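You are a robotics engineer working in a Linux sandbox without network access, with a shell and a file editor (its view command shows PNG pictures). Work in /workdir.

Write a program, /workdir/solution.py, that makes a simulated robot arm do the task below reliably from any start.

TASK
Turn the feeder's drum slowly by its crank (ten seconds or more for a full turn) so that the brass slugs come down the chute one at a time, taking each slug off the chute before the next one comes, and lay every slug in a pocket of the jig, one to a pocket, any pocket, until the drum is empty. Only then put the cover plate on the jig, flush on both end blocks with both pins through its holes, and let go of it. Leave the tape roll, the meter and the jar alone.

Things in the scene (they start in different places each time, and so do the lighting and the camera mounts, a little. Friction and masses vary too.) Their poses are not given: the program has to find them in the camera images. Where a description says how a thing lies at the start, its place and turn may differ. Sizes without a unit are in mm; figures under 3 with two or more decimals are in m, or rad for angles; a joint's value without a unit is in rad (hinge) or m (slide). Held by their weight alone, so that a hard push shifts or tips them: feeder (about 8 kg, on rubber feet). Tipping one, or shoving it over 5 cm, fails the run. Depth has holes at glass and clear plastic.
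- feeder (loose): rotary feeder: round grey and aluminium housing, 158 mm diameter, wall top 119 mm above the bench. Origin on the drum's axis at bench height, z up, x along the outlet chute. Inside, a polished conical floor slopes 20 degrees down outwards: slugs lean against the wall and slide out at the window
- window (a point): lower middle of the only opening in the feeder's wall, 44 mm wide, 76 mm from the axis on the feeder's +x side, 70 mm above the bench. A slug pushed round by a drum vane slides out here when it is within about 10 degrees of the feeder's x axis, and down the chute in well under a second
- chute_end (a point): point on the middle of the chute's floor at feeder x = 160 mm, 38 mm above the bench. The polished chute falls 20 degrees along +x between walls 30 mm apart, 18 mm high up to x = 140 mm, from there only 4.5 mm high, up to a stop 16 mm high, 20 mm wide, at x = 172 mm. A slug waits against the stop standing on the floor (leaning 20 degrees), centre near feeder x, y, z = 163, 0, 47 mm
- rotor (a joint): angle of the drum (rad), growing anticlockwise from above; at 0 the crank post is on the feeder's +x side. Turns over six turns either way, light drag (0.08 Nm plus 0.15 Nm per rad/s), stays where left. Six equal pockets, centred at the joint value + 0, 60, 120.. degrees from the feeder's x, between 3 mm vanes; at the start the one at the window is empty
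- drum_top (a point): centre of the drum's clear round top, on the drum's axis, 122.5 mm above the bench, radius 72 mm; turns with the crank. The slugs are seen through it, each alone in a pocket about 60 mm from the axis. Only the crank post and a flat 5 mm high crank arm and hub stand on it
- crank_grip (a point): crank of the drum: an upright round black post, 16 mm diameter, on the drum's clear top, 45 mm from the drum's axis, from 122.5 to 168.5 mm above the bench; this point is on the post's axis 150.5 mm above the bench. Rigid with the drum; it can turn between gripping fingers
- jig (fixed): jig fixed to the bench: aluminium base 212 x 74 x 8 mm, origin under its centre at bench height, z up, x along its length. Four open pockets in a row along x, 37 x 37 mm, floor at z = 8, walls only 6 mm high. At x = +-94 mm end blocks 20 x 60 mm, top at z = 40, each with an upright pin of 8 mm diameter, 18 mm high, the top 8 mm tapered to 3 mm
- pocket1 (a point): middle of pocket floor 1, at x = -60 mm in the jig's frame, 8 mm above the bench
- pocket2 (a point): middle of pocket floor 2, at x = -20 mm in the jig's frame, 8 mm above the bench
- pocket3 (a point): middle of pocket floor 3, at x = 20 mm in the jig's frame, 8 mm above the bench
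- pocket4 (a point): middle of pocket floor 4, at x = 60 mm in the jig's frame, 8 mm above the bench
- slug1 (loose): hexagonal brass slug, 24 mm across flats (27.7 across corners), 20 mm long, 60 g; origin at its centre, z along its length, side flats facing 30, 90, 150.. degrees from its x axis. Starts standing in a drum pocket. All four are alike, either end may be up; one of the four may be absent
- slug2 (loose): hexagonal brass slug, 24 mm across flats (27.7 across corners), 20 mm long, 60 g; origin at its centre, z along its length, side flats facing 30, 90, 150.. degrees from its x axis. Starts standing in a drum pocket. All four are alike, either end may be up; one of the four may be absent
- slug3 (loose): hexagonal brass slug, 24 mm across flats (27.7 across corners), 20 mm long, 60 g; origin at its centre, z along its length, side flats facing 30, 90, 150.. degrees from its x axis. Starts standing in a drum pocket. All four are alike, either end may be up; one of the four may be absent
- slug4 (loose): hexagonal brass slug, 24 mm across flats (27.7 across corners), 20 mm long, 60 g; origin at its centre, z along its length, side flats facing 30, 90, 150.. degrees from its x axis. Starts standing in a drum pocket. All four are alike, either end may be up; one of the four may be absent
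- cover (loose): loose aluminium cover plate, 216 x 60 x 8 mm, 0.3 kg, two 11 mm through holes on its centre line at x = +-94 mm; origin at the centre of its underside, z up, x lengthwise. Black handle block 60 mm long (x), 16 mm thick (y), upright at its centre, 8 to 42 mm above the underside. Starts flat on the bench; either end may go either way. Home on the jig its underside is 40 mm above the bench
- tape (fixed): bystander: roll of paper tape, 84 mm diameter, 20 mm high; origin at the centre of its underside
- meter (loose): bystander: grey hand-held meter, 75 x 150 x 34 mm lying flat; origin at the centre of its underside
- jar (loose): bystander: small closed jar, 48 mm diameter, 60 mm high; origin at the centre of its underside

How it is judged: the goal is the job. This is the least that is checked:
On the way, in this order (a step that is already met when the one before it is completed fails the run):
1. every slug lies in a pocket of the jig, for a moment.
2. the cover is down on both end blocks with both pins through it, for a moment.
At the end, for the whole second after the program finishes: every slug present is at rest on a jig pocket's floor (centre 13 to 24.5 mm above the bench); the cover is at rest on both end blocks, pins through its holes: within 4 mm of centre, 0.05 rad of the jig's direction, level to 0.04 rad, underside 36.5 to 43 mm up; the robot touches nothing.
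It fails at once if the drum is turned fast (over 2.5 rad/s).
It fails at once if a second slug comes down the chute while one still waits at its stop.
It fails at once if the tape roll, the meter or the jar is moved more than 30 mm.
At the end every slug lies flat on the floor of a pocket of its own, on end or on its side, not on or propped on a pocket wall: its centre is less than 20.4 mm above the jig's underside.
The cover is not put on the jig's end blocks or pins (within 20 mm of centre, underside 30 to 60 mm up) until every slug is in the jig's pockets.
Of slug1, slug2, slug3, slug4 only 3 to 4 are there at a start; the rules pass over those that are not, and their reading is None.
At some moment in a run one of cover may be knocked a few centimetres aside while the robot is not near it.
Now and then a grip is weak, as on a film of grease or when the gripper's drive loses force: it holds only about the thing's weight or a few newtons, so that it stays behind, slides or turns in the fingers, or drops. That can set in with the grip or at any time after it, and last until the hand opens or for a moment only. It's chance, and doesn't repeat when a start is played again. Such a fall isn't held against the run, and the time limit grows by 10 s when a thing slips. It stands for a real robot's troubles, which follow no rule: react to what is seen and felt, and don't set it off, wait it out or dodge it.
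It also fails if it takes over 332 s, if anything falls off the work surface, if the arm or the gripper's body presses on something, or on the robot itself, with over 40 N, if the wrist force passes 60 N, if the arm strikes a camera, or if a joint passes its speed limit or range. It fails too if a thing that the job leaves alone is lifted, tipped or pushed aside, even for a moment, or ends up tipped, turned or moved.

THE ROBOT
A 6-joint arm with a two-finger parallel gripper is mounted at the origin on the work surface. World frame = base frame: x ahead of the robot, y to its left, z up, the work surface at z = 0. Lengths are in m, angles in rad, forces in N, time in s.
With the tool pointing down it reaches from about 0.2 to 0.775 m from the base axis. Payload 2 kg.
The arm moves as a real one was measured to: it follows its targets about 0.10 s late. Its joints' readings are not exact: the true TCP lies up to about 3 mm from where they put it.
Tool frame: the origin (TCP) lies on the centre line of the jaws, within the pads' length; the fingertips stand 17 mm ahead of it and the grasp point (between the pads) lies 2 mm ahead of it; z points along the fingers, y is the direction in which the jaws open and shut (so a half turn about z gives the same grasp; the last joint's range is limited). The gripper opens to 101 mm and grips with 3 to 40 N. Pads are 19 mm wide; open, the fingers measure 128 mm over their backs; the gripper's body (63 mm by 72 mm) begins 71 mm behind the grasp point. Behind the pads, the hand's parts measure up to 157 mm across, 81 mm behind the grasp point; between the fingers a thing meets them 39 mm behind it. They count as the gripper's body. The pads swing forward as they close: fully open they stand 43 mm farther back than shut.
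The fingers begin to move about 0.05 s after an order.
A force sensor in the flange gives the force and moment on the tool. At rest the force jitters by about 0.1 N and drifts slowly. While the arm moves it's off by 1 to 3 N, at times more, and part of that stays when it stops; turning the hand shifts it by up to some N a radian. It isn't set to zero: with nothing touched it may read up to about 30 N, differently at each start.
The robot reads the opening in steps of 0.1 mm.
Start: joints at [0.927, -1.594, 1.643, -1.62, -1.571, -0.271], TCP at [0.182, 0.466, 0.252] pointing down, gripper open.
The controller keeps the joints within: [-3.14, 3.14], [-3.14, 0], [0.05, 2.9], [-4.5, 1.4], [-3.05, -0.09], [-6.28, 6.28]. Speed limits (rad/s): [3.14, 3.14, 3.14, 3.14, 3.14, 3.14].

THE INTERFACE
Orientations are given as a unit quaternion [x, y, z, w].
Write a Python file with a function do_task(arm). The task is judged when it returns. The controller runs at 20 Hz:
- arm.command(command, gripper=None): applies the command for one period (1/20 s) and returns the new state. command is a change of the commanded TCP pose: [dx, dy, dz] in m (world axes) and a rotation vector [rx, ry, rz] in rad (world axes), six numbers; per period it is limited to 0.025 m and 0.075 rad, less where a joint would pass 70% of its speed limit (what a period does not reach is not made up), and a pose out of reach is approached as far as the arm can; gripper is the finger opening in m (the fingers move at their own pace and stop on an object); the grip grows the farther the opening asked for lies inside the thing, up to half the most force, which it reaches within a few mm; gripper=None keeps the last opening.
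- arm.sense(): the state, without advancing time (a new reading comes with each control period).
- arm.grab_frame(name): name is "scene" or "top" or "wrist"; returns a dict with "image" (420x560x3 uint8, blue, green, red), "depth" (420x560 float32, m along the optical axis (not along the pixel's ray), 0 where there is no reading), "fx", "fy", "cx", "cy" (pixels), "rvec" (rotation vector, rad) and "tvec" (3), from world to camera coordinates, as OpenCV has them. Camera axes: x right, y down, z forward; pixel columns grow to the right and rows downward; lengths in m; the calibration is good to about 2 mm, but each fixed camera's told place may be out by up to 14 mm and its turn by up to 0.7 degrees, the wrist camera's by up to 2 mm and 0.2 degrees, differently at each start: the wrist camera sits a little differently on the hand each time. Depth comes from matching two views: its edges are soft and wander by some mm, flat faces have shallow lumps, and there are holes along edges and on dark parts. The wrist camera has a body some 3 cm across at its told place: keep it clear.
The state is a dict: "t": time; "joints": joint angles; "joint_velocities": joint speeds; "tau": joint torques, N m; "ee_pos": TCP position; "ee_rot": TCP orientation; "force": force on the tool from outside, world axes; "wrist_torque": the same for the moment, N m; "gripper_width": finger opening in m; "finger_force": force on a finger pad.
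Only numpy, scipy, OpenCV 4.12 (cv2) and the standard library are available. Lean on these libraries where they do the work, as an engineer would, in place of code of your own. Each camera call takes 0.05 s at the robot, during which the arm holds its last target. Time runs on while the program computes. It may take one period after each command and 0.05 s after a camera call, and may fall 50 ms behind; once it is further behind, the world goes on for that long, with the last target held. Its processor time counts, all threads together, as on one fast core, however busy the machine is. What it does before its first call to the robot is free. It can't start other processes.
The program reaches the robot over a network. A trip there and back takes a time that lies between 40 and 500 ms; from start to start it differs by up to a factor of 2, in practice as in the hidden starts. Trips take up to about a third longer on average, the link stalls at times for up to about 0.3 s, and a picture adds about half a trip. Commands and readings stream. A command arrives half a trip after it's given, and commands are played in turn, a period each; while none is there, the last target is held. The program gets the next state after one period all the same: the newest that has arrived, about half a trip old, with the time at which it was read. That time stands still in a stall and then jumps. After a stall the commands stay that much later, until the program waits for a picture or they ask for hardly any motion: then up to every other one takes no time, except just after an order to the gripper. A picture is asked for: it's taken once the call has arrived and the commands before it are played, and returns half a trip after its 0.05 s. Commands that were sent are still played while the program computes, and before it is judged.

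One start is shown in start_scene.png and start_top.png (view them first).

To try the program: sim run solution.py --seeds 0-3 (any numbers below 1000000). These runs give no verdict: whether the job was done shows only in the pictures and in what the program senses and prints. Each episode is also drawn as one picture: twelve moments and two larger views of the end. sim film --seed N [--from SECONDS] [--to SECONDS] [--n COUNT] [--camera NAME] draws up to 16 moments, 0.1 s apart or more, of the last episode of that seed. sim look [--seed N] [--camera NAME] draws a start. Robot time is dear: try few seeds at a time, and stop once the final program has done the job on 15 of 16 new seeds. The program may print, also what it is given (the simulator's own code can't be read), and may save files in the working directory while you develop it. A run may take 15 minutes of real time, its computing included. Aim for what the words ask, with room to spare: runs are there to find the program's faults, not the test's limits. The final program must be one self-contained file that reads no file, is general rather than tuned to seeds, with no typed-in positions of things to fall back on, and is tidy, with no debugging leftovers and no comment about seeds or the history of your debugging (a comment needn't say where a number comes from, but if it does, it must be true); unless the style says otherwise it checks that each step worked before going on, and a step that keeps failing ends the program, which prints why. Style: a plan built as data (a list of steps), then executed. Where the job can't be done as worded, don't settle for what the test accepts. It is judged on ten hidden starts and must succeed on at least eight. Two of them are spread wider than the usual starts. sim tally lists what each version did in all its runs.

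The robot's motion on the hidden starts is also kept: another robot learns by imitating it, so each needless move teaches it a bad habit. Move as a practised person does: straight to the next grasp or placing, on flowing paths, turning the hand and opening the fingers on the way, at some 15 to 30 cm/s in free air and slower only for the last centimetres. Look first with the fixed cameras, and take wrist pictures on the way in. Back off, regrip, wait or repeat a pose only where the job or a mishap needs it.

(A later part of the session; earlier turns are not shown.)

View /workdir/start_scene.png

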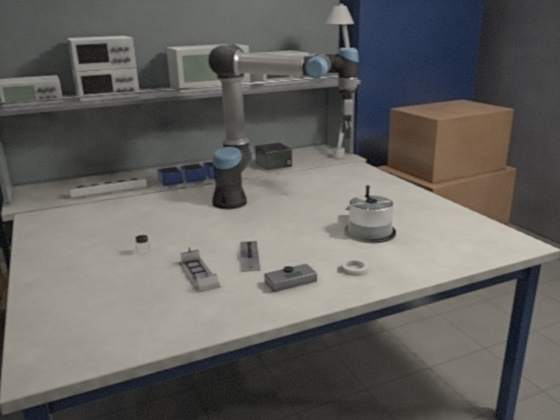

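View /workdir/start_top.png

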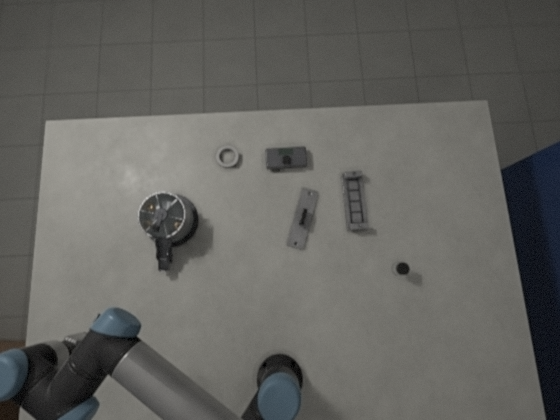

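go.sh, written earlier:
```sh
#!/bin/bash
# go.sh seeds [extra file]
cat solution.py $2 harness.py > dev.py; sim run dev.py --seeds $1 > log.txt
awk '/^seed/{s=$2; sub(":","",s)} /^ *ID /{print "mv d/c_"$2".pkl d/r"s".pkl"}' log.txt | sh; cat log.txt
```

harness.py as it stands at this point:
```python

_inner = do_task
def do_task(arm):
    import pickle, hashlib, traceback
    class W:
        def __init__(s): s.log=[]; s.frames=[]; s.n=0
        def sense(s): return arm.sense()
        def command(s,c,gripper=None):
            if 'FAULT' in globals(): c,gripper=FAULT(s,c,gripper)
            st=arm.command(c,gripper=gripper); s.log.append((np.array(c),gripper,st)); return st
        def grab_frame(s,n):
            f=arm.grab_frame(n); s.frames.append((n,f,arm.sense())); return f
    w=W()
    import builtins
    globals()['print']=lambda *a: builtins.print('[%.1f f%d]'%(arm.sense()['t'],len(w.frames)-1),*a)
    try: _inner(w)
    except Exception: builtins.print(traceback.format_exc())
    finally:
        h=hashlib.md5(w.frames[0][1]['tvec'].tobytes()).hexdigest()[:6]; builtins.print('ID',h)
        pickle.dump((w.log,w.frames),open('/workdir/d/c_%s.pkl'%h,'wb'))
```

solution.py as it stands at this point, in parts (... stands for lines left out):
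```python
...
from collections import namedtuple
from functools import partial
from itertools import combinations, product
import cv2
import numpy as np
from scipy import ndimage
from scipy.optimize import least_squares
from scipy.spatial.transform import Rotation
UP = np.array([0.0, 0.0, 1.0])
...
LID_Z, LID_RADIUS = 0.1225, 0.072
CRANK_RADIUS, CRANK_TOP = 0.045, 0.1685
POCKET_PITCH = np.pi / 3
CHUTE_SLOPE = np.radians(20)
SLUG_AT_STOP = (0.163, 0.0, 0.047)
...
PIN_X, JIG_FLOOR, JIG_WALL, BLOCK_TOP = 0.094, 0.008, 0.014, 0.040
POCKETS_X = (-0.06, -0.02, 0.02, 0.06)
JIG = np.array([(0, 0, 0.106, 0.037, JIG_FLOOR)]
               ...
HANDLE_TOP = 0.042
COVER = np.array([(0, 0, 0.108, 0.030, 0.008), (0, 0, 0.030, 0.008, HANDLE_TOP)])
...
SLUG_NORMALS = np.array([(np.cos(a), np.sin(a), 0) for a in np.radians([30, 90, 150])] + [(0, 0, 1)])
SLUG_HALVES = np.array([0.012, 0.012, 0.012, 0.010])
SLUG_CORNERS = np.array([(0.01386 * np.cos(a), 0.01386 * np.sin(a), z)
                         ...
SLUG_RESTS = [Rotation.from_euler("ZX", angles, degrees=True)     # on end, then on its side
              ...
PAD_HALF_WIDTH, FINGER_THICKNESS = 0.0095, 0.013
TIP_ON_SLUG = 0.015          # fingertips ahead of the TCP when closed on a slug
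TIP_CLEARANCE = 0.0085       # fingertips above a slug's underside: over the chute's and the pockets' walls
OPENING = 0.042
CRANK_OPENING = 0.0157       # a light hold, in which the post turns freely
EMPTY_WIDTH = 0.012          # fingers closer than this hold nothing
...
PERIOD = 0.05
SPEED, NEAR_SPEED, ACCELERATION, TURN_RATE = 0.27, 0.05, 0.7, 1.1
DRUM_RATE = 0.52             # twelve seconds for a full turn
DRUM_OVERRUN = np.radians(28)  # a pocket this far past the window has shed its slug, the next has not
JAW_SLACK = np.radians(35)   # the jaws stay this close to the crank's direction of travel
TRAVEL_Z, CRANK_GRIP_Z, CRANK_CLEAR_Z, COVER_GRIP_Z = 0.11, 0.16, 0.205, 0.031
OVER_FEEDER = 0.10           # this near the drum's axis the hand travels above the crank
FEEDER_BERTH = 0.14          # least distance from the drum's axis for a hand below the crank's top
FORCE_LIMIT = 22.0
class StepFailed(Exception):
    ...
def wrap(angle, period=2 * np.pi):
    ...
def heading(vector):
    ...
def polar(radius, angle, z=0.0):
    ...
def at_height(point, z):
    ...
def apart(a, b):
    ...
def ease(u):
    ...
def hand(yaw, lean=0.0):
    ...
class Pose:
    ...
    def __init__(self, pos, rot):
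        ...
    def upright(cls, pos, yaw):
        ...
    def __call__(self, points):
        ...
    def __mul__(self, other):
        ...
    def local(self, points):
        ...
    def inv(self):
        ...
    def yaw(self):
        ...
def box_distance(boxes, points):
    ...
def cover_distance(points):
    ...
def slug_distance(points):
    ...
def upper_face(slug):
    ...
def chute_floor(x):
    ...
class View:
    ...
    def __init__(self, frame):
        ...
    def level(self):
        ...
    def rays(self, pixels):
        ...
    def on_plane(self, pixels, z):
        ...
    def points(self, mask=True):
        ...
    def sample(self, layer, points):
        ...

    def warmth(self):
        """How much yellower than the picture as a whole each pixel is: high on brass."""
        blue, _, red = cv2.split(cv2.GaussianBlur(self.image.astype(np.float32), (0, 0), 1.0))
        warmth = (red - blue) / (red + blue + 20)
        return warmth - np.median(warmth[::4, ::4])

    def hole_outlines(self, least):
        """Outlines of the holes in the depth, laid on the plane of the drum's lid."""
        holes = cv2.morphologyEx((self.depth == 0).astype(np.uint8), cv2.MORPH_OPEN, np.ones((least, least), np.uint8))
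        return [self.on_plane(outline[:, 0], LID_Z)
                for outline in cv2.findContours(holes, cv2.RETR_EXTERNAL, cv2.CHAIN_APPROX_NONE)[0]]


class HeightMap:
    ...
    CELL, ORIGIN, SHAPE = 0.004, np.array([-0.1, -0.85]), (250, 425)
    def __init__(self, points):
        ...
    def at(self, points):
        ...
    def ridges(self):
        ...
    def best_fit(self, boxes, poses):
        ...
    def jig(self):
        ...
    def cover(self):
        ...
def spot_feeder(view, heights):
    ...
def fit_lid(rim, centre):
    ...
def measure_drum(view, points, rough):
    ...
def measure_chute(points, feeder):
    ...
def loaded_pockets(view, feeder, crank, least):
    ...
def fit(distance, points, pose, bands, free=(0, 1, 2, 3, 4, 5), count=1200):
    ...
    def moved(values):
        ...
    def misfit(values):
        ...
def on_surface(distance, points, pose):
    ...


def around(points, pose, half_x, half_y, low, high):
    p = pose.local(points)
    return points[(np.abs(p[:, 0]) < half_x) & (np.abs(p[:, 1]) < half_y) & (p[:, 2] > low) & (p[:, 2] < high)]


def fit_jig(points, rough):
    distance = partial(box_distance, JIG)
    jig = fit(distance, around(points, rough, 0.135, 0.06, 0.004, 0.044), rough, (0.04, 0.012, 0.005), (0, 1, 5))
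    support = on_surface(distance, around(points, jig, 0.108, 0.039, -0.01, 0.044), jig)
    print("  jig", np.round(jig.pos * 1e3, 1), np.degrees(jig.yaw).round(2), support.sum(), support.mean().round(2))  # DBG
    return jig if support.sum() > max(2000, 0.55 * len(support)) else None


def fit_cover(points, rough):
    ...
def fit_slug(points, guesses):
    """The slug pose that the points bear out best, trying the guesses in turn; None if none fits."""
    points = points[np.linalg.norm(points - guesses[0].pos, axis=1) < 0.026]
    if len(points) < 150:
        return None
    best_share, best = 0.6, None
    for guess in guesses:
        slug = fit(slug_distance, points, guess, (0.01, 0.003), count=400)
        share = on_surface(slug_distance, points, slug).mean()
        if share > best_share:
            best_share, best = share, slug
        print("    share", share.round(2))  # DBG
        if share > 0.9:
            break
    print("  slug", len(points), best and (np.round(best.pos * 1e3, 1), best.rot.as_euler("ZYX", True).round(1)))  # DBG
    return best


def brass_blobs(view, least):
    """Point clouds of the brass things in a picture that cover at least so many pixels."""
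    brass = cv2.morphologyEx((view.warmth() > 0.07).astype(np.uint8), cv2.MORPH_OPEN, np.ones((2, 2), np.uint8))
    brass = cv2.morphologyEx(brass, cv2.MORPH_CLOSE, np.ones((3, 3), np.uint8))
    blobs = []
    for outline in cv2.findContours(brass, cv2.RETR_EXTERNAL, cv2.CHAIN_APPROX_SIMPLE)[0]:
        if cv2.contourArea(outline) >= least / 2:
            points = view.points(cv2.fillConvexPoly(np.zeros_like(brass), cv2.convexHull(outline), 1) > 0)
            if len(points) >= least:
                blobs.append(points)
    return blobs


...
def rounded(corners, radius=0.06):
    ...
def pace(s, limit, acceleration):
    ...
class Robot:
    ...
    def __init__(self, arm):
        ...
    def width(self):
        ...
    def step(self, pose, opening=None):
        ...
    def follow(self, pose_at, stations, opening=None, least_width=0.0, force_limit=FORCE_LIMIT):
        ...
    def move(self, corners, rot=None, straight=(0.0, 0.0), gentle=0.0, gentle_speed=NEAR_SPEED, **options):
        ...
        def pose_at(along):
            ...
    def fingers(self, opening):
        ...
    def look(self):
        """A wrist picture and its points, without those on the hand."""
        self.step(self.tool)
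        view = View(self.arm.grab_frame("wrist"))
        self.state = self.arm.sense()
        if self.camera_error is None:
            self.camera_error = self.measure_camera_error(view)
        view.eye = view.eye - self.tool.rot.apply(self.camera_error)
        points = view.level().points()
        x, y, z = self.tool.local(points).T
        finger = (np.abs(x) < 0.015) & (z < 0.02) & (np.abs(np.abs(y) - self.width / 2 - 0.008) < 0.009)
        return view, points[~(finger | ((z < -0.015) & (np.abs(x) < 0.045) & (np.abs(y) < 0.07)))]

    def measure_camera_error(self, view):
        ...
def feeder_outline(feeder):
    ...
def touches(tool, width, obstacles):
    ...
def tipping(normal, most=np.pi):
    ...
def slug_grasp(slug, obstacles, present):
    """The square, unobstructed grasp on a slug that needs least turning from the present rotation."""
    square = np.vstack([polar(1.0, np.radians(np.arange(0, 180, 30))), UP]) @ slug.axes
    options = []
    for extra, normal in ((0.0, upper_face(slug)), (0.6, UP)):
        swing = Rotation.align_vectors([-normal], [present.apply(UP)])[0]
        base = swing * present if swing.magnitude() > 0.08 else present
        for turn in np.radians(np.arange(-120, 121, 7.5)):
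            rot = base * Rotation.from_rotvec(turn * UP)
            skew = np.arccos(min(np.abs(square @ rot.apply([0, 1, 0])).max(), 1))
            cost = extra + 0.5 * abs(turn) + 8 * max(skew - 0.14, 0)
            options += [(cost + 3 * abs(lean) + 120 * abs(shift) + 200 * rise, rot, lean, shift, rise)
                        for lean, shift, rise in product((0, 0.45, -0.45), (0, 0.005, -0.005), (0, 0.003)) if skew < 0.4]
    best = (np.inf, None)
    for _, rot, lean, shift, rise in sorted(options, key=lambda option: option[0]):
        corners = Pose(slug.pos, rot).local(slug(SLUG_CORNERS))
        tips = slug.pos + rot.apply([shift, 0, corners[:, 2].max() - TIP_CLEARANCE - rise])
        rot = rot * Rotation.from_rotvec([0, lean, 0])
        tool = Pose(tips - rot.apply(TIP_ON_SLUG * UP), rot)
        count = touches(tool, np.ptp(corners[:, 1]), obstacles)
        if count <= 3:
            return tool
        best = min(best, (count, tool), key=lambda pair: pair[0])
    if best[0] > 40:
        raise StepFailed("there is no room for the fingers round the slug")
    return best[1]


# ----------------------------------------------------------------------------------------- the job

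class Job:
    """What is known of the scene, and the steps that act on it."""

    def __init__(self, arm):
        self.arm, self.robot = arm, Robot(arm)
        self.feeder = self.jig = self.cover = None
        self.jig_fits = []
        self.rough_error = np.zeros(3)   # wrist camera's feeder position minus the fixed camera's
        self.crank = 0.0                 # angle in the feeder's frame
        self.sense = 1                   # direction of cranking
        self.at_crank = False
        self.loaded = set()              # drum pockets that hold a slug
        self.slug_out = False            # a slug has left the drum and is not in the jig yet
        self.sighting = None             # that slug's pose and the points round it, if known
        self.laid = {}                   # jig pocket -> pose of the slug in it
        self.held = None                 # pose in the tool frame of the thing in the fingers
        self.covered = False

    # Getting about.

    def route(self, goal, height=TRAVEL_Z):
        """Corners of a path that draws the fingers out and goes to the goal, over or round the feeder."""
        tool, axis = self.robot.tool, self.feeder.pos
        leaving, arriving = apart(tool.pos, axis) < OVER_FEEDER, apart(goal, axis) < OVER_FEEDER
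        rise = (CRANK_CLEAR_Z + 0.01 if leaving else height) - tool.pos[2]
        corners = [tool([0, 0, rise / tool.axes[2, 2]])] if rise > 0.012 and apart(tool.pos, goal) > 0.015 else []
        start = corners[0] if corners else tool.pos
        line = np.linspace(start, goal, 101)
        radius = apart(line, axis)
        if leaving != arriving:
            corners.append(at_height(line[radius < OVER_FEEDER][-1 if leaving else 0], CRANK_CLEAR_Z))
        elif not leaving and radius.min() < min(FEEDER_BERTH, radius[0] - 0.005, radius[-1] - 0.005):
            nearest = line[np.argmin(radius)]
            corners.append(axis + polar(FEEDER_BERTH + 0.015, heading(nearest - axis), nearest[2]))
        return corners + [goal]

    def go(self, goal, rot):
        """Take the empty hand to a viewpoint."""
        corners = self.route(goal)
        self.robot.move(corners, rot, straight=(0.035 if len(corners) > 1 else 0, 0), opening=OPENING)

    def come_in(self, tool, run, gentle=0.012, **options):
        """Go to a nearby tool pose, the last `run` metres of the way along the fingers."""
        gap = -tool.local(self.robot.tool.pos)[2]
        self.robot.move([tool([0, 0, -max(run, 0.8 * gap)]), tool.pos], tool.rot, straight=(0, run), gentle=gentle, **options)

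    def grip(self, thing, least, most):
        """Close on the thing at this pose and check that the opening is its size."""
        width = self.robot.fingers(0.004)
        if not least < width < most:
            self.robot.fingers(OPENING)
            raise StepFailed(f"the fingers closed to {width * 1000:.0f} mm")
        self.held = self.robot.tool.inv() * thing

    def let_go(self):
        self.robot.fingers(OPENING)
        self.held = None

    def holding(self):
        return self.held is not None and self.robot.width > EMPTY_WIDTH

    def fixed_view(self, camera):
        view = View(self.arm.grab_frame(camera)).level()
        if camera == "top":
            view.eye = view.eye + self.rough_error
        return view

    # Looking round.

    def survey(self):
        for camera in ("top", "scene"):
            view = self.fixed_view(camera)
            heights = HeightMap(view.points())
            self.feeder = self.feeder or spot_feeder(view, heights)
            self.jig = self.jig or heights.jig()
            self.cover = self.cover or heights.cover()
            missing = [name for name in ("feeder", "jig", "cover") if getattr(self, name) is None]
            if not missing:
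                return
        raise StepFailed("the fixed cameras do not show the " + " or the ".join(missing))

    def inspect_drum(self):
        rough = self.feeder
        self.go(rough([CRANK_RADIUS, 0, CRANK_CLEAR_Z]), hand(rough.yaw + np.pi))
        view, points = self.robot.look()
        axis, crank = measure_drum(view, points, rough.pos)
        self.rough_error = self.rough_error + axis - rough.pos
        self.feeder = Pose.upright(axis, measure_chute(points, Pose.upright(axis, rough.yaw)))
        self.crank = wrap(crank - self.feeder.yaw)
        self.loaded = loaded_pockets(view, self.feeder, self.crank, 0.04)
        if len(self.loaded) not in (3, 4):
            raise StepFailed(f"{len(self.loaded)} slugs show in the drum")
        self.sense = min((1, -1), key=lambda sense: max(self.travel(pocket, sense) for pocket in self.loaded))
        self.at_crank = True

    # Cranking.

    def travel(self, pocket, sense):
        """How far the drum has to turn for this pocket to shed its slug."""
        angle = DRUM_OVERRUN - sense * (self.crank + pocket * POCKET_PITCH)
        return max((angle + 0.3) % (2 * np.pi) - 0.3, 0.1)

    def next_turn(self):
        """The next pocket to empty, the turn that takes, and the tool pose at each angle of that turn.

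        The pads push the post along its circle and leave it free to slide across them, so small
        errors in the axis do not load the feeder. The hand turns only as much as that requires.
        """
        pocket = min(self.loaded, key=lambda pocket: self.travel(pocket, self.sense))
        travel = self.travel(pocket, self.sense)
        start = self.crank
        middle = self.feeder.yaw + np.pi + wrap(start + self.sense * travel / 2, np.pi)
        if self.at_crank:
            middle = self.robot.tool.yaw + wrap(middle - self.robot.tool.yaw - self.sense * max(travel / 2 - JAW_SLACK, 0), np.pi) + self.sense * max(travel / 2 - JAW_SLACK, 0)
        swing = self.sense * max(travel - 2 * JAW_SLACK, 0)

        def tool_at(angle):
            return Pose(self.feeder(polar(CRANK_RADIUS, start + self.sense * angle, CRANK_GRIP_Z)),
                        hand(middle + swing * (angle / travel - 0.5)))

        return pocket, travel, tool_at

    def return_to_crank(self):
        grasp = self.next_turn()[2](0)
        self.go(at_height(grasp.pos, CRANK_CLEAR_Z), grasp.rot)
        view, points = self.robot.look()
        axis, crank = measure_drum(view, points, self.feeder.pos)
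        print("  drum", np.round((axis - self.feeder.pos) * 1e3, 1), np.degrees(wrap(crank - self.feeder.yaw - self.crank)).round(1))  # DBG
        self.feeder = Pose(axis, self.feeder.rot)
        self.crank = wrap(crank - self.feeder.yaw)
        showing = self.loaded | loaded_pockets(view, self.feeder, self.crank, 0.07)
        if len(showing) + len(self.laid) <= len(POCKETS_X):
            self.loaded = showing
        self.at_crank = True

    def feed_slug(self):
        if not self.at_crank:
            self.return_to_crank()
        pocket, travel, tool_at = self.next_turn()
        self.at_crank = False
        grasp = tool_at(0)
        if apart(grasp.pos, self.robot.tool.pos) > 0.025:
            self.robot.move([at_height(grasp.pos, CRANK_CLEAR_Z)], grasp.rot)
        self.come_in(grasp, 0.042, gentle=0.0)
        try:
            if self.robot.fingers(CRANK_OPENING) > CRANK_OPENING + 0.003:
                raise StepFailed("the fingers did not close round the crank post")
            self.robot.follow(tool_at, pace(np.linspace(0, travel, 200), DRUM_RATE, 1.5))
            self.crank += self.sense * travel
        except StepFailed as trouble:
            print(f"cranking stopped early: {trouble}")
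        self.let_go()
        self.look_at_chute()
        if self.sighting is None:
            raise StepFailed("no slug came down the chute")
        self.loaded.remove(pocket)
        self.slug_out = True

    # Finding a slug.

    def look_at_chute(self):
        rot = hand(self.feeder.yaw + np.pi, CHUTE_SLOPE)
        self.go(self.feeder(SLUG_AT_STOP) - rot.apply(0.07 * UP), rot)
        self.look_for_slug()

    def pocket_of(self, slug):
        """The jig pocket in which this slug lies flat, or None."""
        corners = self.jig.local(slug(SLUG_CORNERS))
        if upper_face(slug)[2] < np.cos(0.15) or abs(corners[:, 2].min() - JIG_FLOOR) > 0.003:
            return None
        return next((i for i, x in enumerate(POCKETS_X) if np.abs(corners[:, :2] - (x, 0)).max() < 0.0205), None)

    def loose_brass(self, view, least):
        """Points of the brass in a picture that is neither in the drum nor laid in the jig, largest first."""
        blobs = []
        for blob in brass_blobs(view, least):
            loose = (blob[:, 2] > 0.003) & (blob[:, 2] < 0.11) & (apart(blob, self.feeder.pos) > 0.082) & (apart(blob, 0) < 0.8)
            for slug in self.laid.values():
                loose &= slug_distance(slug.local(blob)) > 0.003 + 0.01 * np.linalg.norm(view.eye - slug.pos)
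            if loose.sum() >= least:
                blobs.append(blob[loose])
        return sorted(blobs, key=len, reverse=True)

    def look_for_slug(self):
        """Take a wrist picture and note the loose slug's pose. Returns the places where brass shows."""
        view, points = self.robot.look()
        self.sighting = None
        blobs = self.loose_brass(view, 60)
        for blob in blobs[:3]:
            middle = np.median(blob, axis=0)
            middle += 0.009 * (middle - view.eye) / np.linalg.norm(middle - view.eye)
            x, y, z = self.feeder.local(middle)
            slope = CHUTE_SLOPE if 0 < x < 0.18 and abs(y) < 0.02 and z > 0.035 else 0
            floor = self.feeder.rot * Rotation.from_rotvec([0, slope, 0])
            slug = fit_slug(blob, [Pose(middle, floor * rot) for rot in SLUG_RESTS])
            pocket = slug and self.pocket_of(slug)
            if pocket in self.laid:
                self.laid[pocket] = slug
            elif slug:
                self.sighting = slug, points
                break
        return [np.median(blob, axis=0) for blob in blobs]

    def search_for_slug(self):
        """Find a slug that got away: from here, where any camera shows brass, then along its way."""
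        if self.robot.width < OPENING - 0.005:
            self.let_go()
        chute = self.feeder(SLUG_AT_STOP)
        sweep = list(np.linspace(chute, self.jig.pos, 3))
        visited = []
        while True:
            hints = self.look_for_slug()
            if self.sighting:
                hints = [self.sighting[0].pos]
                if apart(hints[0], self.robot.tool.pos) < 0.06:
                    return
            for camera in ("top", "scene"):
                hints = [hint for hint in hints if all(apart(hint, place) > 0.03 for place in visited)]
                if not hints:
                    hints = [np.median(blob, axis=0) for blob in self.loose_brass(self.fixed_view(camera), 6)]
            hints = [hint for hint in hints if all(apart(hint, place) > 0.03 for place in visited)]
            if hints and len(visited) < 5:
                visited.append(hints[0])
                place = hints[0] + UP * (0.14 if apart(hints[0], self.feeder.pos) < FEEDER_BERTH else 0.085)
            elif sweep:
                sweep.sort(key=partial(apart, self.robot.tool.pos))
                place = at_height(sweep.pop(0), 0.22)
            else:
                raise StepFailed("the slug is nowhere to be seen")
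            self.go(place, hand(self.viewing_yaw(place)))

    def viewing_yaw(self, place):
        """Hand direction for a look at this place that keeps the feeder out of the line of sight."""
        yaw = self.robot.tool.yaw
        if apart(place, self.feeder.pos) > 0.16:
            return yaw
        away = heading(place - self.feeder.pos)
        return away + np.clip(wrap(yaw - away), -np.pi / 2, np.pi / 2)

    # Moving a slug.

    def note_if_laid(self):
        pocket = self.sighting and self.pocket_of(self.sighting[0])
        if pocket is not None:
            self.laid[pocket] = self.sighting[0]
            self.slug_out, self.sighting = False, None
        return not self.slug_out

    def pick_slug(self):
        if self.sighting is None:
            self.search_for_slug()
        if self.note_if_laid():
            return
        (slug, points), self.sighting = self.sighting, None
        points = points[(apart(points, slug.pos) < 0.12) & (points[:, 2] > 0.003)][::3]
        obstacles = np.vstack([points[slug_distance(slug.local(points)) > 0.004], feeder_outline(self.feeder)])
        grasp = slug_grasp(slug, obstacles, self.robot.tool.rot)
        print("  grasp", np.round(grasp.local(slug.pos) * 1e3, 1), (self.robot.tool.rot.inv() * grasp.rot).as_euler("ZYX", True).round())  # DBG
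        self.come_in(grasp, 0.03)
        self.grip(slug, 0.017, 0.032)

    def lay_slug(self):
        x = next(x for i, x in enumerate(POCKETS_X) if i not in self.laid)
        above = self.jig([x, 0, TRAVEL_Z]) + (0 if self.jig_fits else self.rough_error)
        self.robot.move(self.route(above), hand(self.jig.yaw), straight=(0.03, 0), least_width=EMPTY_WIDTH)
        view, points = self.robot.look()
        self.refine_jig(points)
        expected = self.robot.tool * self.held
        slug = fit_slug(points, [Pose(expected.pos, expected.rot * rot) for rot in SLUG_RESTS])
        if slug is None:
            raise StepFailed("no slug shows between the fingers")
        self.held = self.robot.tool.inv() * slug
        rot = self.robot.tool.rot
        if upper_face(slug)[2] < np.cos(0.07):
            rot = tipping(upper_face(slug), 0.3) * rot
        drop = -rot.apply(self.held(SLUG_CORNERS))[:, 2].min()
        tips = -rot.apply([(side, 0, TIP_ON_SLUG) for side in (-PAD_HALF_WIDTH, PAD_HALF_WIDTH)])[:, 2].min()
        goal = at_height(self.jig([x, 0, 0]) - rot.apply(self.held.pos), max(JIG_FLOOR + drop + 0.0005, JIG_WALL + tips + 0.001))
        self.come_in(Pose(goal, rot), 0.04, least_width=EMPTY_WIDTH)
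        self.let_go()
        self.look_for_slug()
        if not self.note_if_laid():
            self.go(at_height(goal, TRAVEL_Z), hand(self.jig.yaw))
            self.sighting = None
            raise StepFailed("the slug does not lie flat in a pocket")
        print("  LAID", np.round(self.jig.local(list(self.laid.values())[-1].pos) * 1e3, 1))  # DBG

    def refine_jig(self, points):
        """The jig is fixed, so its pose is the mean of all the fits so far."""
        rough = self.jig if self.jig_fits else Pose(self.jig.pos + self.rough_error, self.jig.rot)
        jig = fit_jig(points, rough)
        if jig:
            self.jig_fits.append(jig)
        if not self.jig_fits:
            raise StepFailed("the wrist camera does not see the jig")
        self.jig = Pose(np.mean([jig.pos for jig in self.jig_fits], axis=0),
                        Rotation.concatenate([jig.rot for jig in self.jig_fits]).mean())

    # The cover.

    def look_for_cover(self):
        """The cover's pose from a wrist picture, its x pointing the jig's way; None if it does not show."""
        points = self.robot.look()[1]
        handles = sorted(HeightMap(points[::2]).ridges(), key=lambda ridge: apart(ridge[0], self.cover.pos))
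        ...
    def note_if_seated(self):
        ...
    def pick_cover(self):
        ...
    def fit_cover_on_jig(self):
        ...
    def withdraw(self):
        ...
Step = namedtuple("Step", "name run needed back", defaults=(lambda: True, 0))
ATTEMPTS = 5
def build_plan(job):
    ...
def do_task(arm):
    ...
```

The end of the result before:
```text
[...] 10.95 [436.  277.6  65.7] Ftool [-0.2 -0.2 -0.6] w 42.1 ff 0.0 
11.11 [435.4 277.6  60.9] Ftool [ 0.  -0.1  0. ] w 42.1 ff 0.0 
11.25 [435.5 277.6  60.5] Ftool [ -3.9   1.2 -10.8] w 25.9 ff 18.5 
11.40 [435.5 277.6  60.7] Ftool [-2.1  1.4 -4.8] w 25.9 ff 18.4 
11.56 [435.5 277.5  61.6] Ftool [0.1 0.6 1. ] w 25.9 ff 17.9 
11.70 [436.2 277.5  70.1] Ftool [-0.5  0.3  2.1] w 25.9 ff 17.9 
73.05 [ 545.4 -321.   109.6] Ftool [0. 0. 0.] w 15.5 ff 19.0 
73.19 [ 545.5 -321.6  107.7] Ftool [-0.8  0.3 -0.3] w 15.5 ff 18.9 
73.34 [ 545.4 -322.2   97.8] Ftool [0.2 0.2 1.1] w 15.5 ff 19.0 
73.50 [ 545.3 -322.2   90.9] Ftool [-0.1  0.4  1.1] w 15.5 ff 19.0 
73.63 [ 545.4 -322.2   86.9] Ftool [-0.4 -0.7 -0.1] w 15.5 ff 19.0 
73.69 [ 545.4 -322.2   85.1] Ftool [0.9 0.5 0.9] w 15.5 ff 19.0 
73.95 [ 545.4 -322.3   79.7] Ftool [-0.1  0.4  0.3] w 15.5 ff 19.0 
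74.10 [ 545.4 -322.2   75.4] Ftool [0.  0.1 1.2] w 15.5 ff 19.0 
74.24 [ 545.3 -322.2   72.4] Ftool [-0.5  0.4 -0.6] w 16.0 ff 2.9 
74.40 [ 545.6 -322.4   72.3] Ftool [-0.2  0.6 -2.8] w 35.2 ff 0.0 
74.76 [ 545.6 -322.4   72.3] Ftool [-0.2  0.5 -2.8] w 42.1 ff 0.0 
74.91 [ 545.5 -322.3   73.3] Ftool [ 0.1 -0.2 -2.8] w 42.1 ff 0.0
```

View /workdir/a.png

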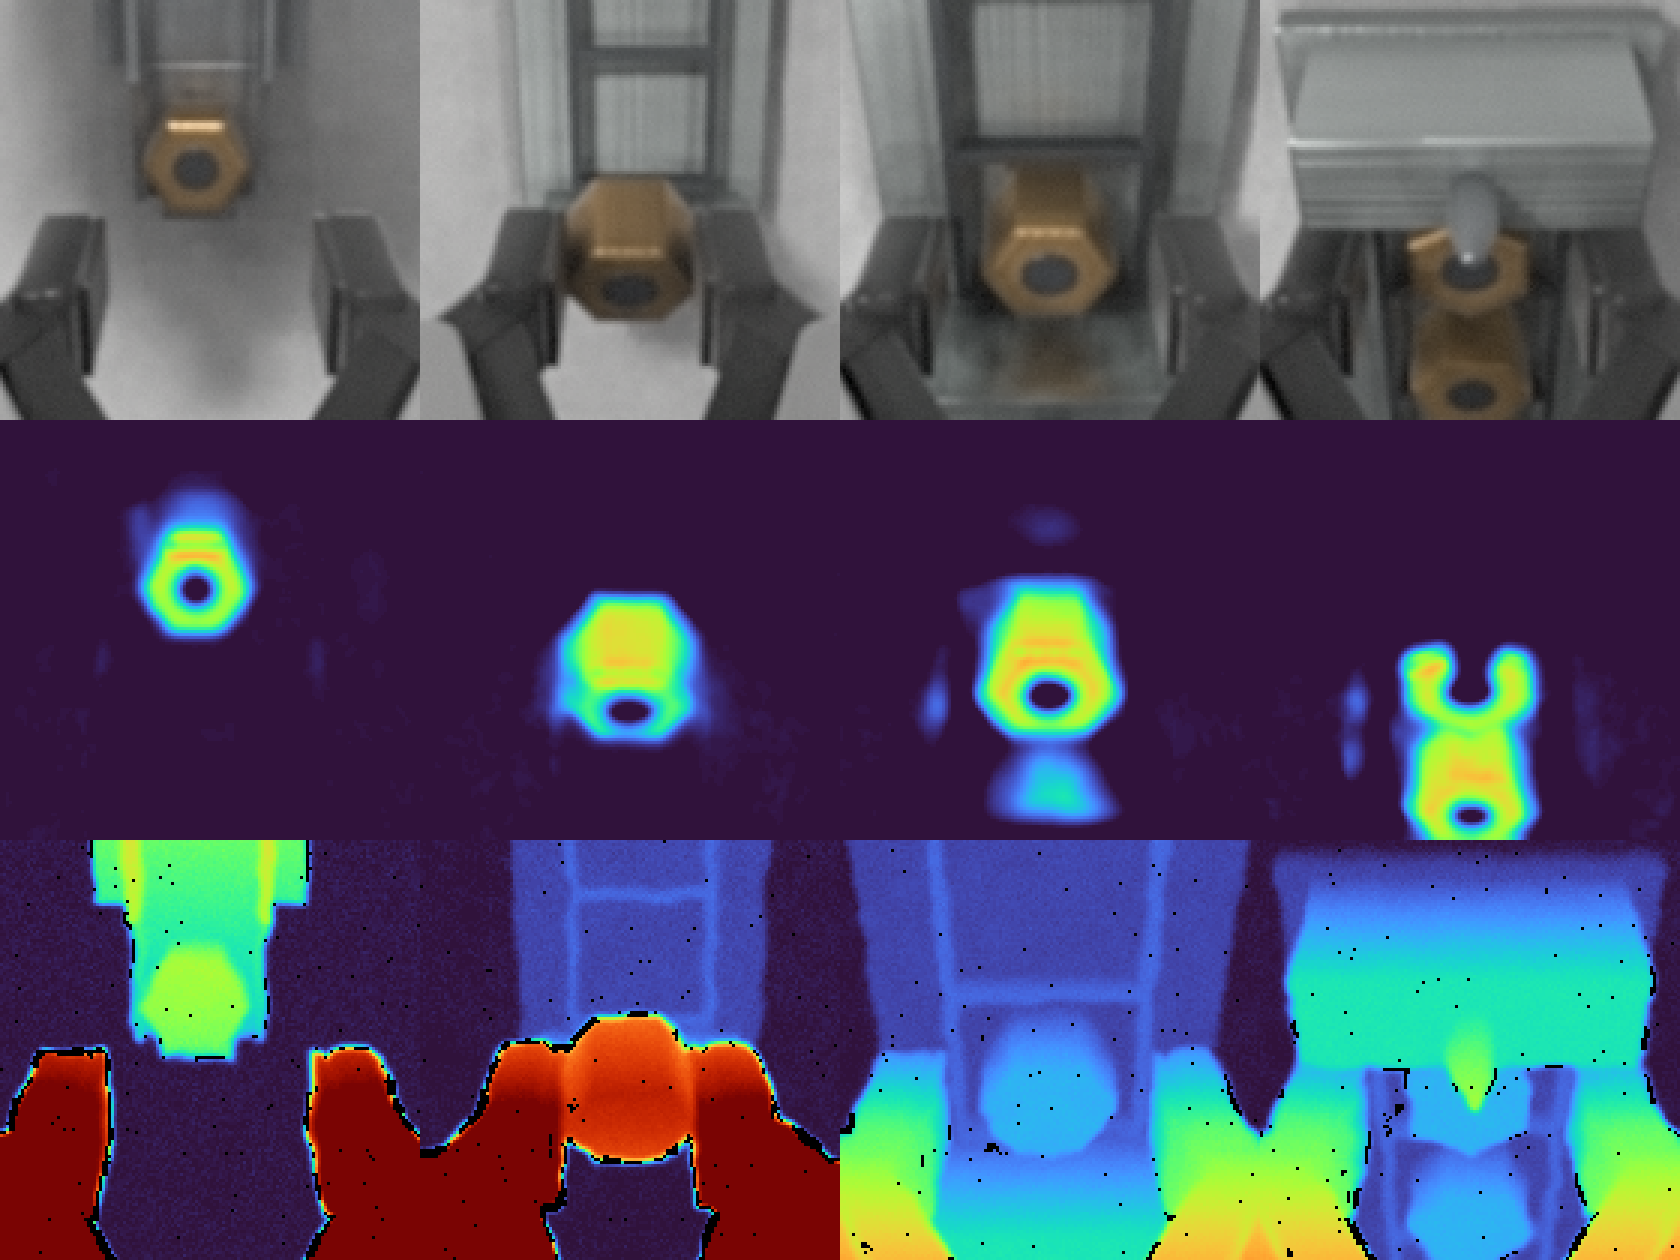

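```bash
cd /workdir; cat > ed.py <<'E'
class Ed:
    def __init__(s): s.t=open('solution.py').read()
    def r(s,a,b):
        assert s.t.count(a)==1,(s.t.count(a),a); s.t=s.t.replace(a,b)
    def span(s,a,b,new):
        i=s.t.index(a);j=s.t.index(b,i);s.t=s.t[:i]+new+s.t[j:]
    def save(s): open('solution.py','w').write(s.t)
E
python3 - <<'E'
from ed import *
e=Ed()
e.r('''    def hole_outlines(''','''    def crisp(self):
        """Mask of the pixels that are not on a soft edge of the depth."""
        return cv2.morphologyEx(self.depth, cv2.MORPH_GRADIENT, np.ones((3, 3), np.uint8)) < 0.006

    def hole_outlines(''')
e.r('''        points = view.level().points()
        x, y, z = self.tool.local(points).T
''','''        return view, self.off_hand(view.level().points())

    def off_hand(self, points):
        x, y, z = self.tool.local(points).T
''')
e.r('return view, points[~(finger','return points[~(finger')
e.r('self.sighting = slug, points','self.sighting = slug, self.robot.off_hand(view.points(view.crisp()))')
e.r('''        view, points = self.robot.look()
        self.sighting = None
        blobs = self.loose_brass(view, 60)''','''        view = self.robot.look()[0]
        self.sighting = None
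        blobs = self.loose_brass(view, 0.11, 60)''')
e.r('self.loose_brass(self.fixed_view(camera), 6)','self.loose_brass(self.fixed_view(camera), 0.06, 6)')
e.r('def loose_brass(self, view, least)','def loose_brass(self, view, warmth, least)')
e.r('in brass_blobs(view, least)','in brass_blobs(view, warmth, least)')
e.r('def brass_blobs(view, least)','def brass_blobs(view, warmth, least)')
e.r('view.warmth() > 0.07','view.warmth() > warmth')
e.r('cv2.fillConvexPoly(np.zeros_like(brass), cv2.convexHull(outline), 1)','cv2.fillPoly(np.zeros_like(brass), [outline], 1)')
e.r('''            for slug in self.laid.values():
''','''            if self.jig_fits:   # brass is mirrored in the jig's faces
                loose &= np.abs(box_distance(JIG, self.jig.local(blob))) > 0.002
            for slug in self.laid.values():
''')
e.r('''        print("    share", share.round(2))  # DBG
        if share > 0.9:''','''        if share > 0.85:''')
e.r('print("  slug", len(points),','print("  slug", len(points), round(best_share, 2),')
e.span('        start = self.crank\n','        return pocket, travel','''        start = self.crank
        swing = self.sense * max(travel - 2 * JAW_SLACK, 0)
        yaw = self.feeder.yaw + np.pi + wrap(start + self.sense * travel / 2, np.pi) - swing / 2
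        if self.at_crank:
            yaw = self.robot.tool.yaw + wrap(yaw - self.robot.tool.yaw, np.pi)

        def tool_at(angle):
            return Pose(self.feeder(polar(CRANK_RADIUS, start + self.sense * angle, CRANK_GRIP_Z)),
                        hand(yaw + swing * angle / travel))

''')
e.r('''    return jig if support.sum() > max(2000, 0.55 * len(support)) else None''','''    return (jig, support.sum()) if support.sum() > max(2000, 0.55 * len(support)) else None''')
e.r('def fit_jig(points, rough):\n','def fit_jig(points, rough):\n    """The jig\'s pose and the number of points that bear it out, or None."""\n')
e.span('        """The jig is fixed','    # The cover.','''        """The jig is fixed, so its pose is the mean of the fits so far, the fuller views counting more."""
        rough = self.jig if self.jig_fits else Pose(self.jig.pos + self.rough_error, self.jig.rot)
        found = fit_jig(points, rough)
        if found:
            self.jig_fits.append(found)
        if not self.jig_fits:
            raise StepFailed("the wrist camera does not see the jig")
        poses, supports = zip(*self.jig_fits)
        weights = np.square(supports, dtype=float)
        self.jig = Pose(np.average([pose.pos for pose in poses], axis=0, weights=weights),
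                        Rotation.concatenate([pose.rot for pose in poses]).mean(weights))

''')
e.save()
E
sed -i 's/^_inner = do_task/_inner = do_task\nnp.set_printoptions(suppress=True)/' harness.py
time bash go.sh 2-5 | grep -v done: | sed 's/array//g'
```

```text
seed 2: ran (74.68 s, 1.57 s of it while the program computed)
  peaks (forces smoothed over 0.04 s; joint_speed as a share of its limit): {'wrist_N': 13.69, 'joint_speed': 0.46}
  printed:
    [2.9 f1]   camera -1.5729690879293745 0.1363489624067165
    [2.9 f1]   pockets [ 1.2 12.6 15.4  0.3 15.7 11.9]
    [10.4 f2]   slug 1176 0.9 (([397.2, 339.8,  48.1]), ([174.2,  21.5,   0.9]))
    [10.4 f2]   grasp [ 0.  -0.  13.1] [0. 0. 0.]
    [14.8 f3]   jig [ 588.4 -206.7    0. ] -12.99 18990 0.95
    [14.8 f3]   slug 1586 0.92 (([ 529.8, -192.3,   96.9]), ([168.3,   0.7,   0.4]))
    [16.3 f4]   slug 1718 0.94 (([ 529.8, -193.2,   18.2]), ([-129.2,   -0.7,    0.7]))
    [16.3 f4]   LAID [-60.1   0.   18.2]
    [19.3 f5]   drum [ 0.2 -0.3  0. ] -1.9
    [19.3 f5]   pockets [ 0.8 13.3  9.   2.6 12.7  1.5]
    [25.8 f6]   slug 1161 0.9 (([396.7, 340.2,  47.9]), ([-144.2,   15.1,   15.4]))
    [25.8 f6]   grasp [ 0.  -0.  13.1] [-8.  0.  0.]
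    [30.4 f7]   jig [ 588.2 -206.9    0. ] -13.15 17645 0.93
    [30.4 f7]   slug 1683 0.92 (([ 568.7, -201. ,   96.8]), ([-155.2,   -0.3,   -0.5]))
    [32.3 f8]   slug 1736 0.93 (([ 568.9, -202.7,   18.2]), ([-155.4,   -0.2,    0.9]))
    [32.3 f8]   LAID [-19.8  -0.3  18.2]
    [35.3 f9]   drum [-0.6 -0.1  0. ] 0.3
    [35.3 f9]   pockets [ 0.6 14.6  7.8  2.8  0.1  1.1]
    [43.7 f10]   slug 1142 0.9 (([395.8, 343. ,  47.2]), ([-155.9,   17.3,   12.3]))
    [43.7 f10]   grasp [ 0.  -0.  13.2] [0. 0. 0.]
    [48.4 f11]   jig [ 587.7 -207.3    0. ] -12.96 12215 0.86
    [48.4 f11]   slug 1670 0.9 (([ 607.5, -210.1,   96.8]), ([-106.2,   -1.1,    0.2]))
    [49.9 f12]   slug 1676 0.94 (([ 608.3, -211.7,   18.1]), ([-164.4,   -0. ,    1.4]))
    [50.0 f12]   LAID [20.7 -0.1 18.1]
    [53.2 f13]   drum [ 0.7 -0.1  0. ] 0.3
    [53.2 f13]   pockets [ 1.4 11.2  0.3  0.3  0.4  0.6]
    [59.4 f14]   slug 1162 0.9 (([395.8, 341.1,  47.7]), ([-153.8,   16.8,   12.4]))
    [59.4 f14]   grasp [ 0.  -0.  13.3] [0. 0. 0.]
    [64.0 f15]   jig [ 587.8 -206.9    0. ] -13.36 7066 0.73
    [64.0 f15]   slug 1656 0.93 (([ 646.4, -219.4,   96.4]), ([-101.3,   -0.7,   -0.2]))
    [65.5 f16]   slug 1653 0.94 (([ 646.6, -220.8,   18.1]), ([-164.3,    0.7,    1.1]))
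    [65.5 f16]   LAID [60.1 -0.3 18.1]
    [67.5 f18]   cover [559.  -75.2   0.1] [-157.3     0.01    0.07] 14817 15861
    [67.5 f18]   holes [[-134.4, 66.7, 0.1], [18.1, 176.6, 0.1]]
    [70.7 f19]   cover [ 587.4 -205.4   78.7] [-13.62   0.19  -0.04] 19564 20595
    [72.5 f20]   cover [ 588.2 -207.8   40.3] [167.57   0.02   0.09] 22603 24199
    [72.5 f20]   holes [[-93.7, -1.9, 40.3], [94.3, 0.2, 40.3]]
    ID d11504
seed 3: ran (58.01 s, 1.93 s of it while the program computed)
  peaks (forces smoothed over 0.04 s; joint_speed as a share of its limit): {'wrist_N': 15.33, 'joint_speed': 0.45}
  printed:
    [2.5 f1]   camera 0.21732958270805192 -0.1949781505266538
    [2.6 f1]   pockets [ 1.6 10.8 10.3  0.5 10.6  0.1]
    [9.7 f2]   slug 1006 0.94 (([306.1, 311.4,  47.1]), ([-150.6,   18.2,    9.3]))
    [9.7 f2]   grasp [-0.  -0.  13.2] [0. 0. 0.]
    [14.0 f3]   jig [ 488.5 -257.     0. ] -15.29 18966 0.95
    [14.0 f3]   slug 1657 0.93 (([ 432.4, -237.9,   96.2]), ([-167.8,   -0. ,    0.1]))
    [15.7 f4]   slug 1559 0.94 (([ 430.4, -241.7,   17.8]), ([-166.7,    0.9,   -0.1]))
    [15.8 f4]   LAID [-60.1  -0.6  17.8]
    [19.0 f5]   drum [0.2 0.3 0. ] 1.4
    [19.0 f5]   pockets [ 0.9  2.6 10.1  3.4  3.9  0.6]
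    [25.3 f6]   slug 1048 0.92 (([307.6, 311.3,  47.7]), ([-166.3,   20.7,    5. ]))
    [25.3 f6]   grasp [-0.   0.  13.2] [-8.  0.  0.]
    [29.8 f7]   jig [ 488.8 -256.9    0. ] -15.84 17818 0.93
    [29.8 f7]   slug 1505 0.92 (([ 470.2, -251.2,   95.1]), ([168.3,   0.1,  -0.5]))
    [31.4 f8]   slug 1586 0.95 (([ 469.5, -251.8,   18. ]), ([-133.8,   -0.4,    0.6]))
    [31.4 f8]   LAID [-19.9  -0.2  18. ]
    [34.6 f9]   drum [ 0.2 -0.8  0. ] 1.7
    [34.6 f9]   pockets [0.9 2.  0.3 4.  6.6 0.6]
    [42.8 f10]   slug 1028 0.93 (([306.4, 311.7,  47.3]), ([-151.5,   17.5,   11.6]))
    [42.9 f10]   grasp [-0.  -0.  13.1] [0. 0. 0.]
    [47.4 f11]   jig [ 488.4 -257.4    0. ] -15.56 12309 0.86
    [47.4 f11]   slug 1696 0.93 (([ 508.5, -261.4,   96.4]), ([-165.3,    1.2,    0.3]))
    [48.8 f12]   slug 1610 0.94 (([ 508. , -262.7,   18. ]), ([-168. ,    0.9,    0.5]))
    [48.8 f12]   LAID [20.3 -0.3 18. ]
    [50.9 f14]   cover [484.8 -92.4  -0.1] [169.27   0.01   0.04] 14676 15711
    [50.9 f14]   holes [[-141.5, 149.7, -0.1], [45.8, 165.5, -0.1]]
    [54.1 f15]   cover [ 488.6 -255.8   78.4] [-15.85   0.12   0.16] 20011 21136
    [55.9 f16]   cover [ 488.5 -257.5   40. ] [164.29  -0.05  -0.19] 22939 24574
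    [55.9 f16]   holes [[-94.0, -0.2, 40.1], [94.0, -0.7, 39.9]]
    ID 4094a2
seed 4: ran (62.04 s, 1.58 s of it while the program computed)
  peaks (forces smoothed over 0.04 s; joint_speed as a share of its limit): {'wrist_N': 16.2, 'joint_speed': 0.47}
  printed:
    [3.0 f1]   camera -0.5427535029563444 -0.1418310856930432
    [3.0 f1]   pockets [ 1.7  8.5  0.1  0.1 12.4  8.3]
    [10.6 f2]   slug 905 0.95 (([461.2, 273.4,  47.5]), ([-153.8,   17.1,   16. ]))
    [10.6 f2]   grasp [ 0.  -0.  12.8] [-7.  0.  0.]
    [15.0 f3]   jig [ 507.7 -278.7    0. ] -8.91 18801 0.95
    [15.0 f3]   slug 1682 0.9 (([ 444.4, -264.8,   97.2]), ([-101.4,   -0.2,   -1. ]))
    [16.4 f4]   slug 1510 0.94 (([ 448.5, -269.6,   17.9]), ([-163.8,    0.4,   -0.8]))
    [16.5 f4]   LAID [-59.9  -0.2  17.9]
    [19.3 f5]   drum [-1.2 -1.4  0. ] -0.5
    [19.3 f5]   pockets [ 1.7 11.5  1.3  3.1  9.5  2. ]
    [25.6 f6]   slug 962 0.93 (([460.7, 269.9,  47.9]), ([156.6,  20.3,  -0.1]))
    [25.6 f6]   grasp [ 0.   0.  13.1] [0. 0. 0.]
    [30.0 f7]   jig [ 507.6 -278.9    0. ] -8.66 17368 0.93
    [30.0 f7]   slug 1523 0.91 (([ 488.6, -274.8,   94.2]), ([172.7,  -0.6,   1. ]))
    [31.6 f8]   slug 1527 0.94 (([ 488.1, -275.9,   18.1]), ([174. ,  -0.1,   0. ]))
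    [31.6 f8]   LAID [-19.8  -0.1  18.1]
    [34.7 f9]   drum [1.1 0.5 0. ] -1.3
    [34.7 f9]   pockets [ 1.2 11.5  1.1  3.3  0.6  1.3]
    [45.7 f10]   slug 910 0.96 (([461. , 273.5,  47.3]), ([-176.3,   19.8,    7.3]))
    [45.7 f10]   grasp [ 0.   0.  13.2] [8. 0. 0.]
    [50.3 f11]   jig [ 507.3 -279.3    0. ] -8.97 11959 0.86
    [50.3 f11]   slug 1666 0.9 (([ 527.7, -280.8,   96.7]), ([-101.2,    0.5,   -0.4]))
    [51.7 f12]   slug 1526 0.95 (([ 527.5, -282.6,   18. ]), ([-165.3,   -0.5,   -0.1]))
    [51.7 f12]   LAID [20.2 -0.6 18. ]
    [54.3 f14]   cover [493.   72.5  -0.1] [-173.65   -0.      0.07] 14339 15489
    [54.3 f14]   holes [[-159.0, 320.4, -0.1], [22.4, 369.6, -0.1]]
    [58.2 f15]   cover [ 507.5 -277.3   78.3] [-9.23  0.04  0.03] 19393 20366
    [59.9 f16]   cover [ 507.5 -280.5   40. ] [172.05  -0.03   0.02] 22109 23677
    [59.9 f16]   holes [[-93.8, -3.0, 40.0], [94.2, -0.1, 39.9]]
    ID c1ffca
seed 5: ran (57.23 s, 1.66 s of it while the program computed)
  peaks (forces smoothed over 0.04 s; joint_speed as a share of its limit): {'wrist_N': 13.76, 'joint_speed': 0.44}
  printed:
    [2.9 f1]   camera 1.0781601957882572 0.08221959943176607
    [2.9 f1]   pockets [ 1.7 13.4 12.   0.5 14.9  0.1]
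    [10.0 f2]   slug 1035 0.91 (([421.7, 290.2,  47.2]), ([-158.9,   18.6,   11.6]))
    [10.1 f2]   grasp [-0.  -0.  13.1] [0. 0. 0.]
    [14.1 f3]   jig [ 455.6 -188.1    0. ] -16.11 18697 0.95
    [14.1 f3]   slug 1637 0.92 (([ 396.1, -166. ,   96.6]), ([-165.5,    0.1,    0.1]))
    [15.5 f4]   slug 1598 0.93 (([ 397.9, -171.8,   18. ]), ([-164.4,    0.8,    0.4]))
    [15.6 f4]   LAID [-60.   -0.3  18. ]
    [18.5 f5]   drum [0.2 0.4 0. ] 1.2
    [18.5 f5]   pockets [ 0.7  2.8 10.8  3.4  4.2  0.4]
    [24.7 f6]   slug 1120 0.89 (([423.4, 290.7,  47.7]), ([-127.7,    9.8,   19.7]))
    [24.7 f6]   grasp [-0.  0. 13.] [ 0.  0. -0.]
    [28.9 f7]   jig [ 455.1 -188.3    0. ] -16.03 17614 0.94
    [28.9 f7]   slug 1568 0.92 (([ 436.8, -181.5,   96.8]), ([-135.1,    0.3,    0.1]))
    [30.5 f8]   slug 1617 0.93 (([ 436.1, -183.1,   17.9]), ([-137.6,   -0.7,   -0.1]))
    [30.5 f8]   LAID [-20.   -0.5  17.9]
    [33.4 f9]   drum [ 0.3 -0.8  0. ] 1.9
    [33.4 f9]   pockets [0.7 1.9 0.3 3.8 7.2 0.5]
    [41.9 f10]   slug 1071 0.92 (([421.1, 287.9,  47.2]), ([-164.8,   20.5,    8.4]))
    [41.9 f10]   grasp [-0.   0.  12.8] [0. 0. 0.]
    [46.1 f11]   jig [ 455.  -188.4    0. ] -16.13 12091 0.87
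    [46.1 f11]   slug 1642 0.93 (([ 474.9, -193.1,   97. ]), ([-165.2,    0.9,   -0.3]))
    [47.5 f12]   slug 1614 0.94 (([ 474.6, -194.2,   18.1]), ([-163.3,    1.2,   -0.2]))
    [47.5 f12]   LAID [20.2 -0.4 18.1]
    [49.7 f14]   cover [646.2 -77.3  -0.1] [-169.67   -0.07   -0.09] 14951 15997
    [49.7 f14]   holes [[68.5, 117.7, 0.0], [236.9, 201.3, -0.2]]
    [53.0 f15]   cover [ 455.4 -188.4   78.6] [-16.49  -0.02   0.06] 19505 20648
    [55.1 f16]   cover [ 454.9 -188.3   39.9] [165.33  -0.06   0.1 ] 22513 24084
    [55.1 f16]   holes [[-94.3, -2.5, 40.0], [93.6, 2.1, 39.8]]
    ID ef2268
seed 2 drawn, picture: /workdir/pics/film_27_2.png
seed 3 drawn, picture: /workdir/pics/film_27_3.png
seed 4 drawn, picture: /workdir/pics/film_27_4.png
seed 5 drawn, picture: /workdir/pics/film_27_5.png
4 run

real	2m15.110s
user	0m0.047s
sys	0m0.021s
```

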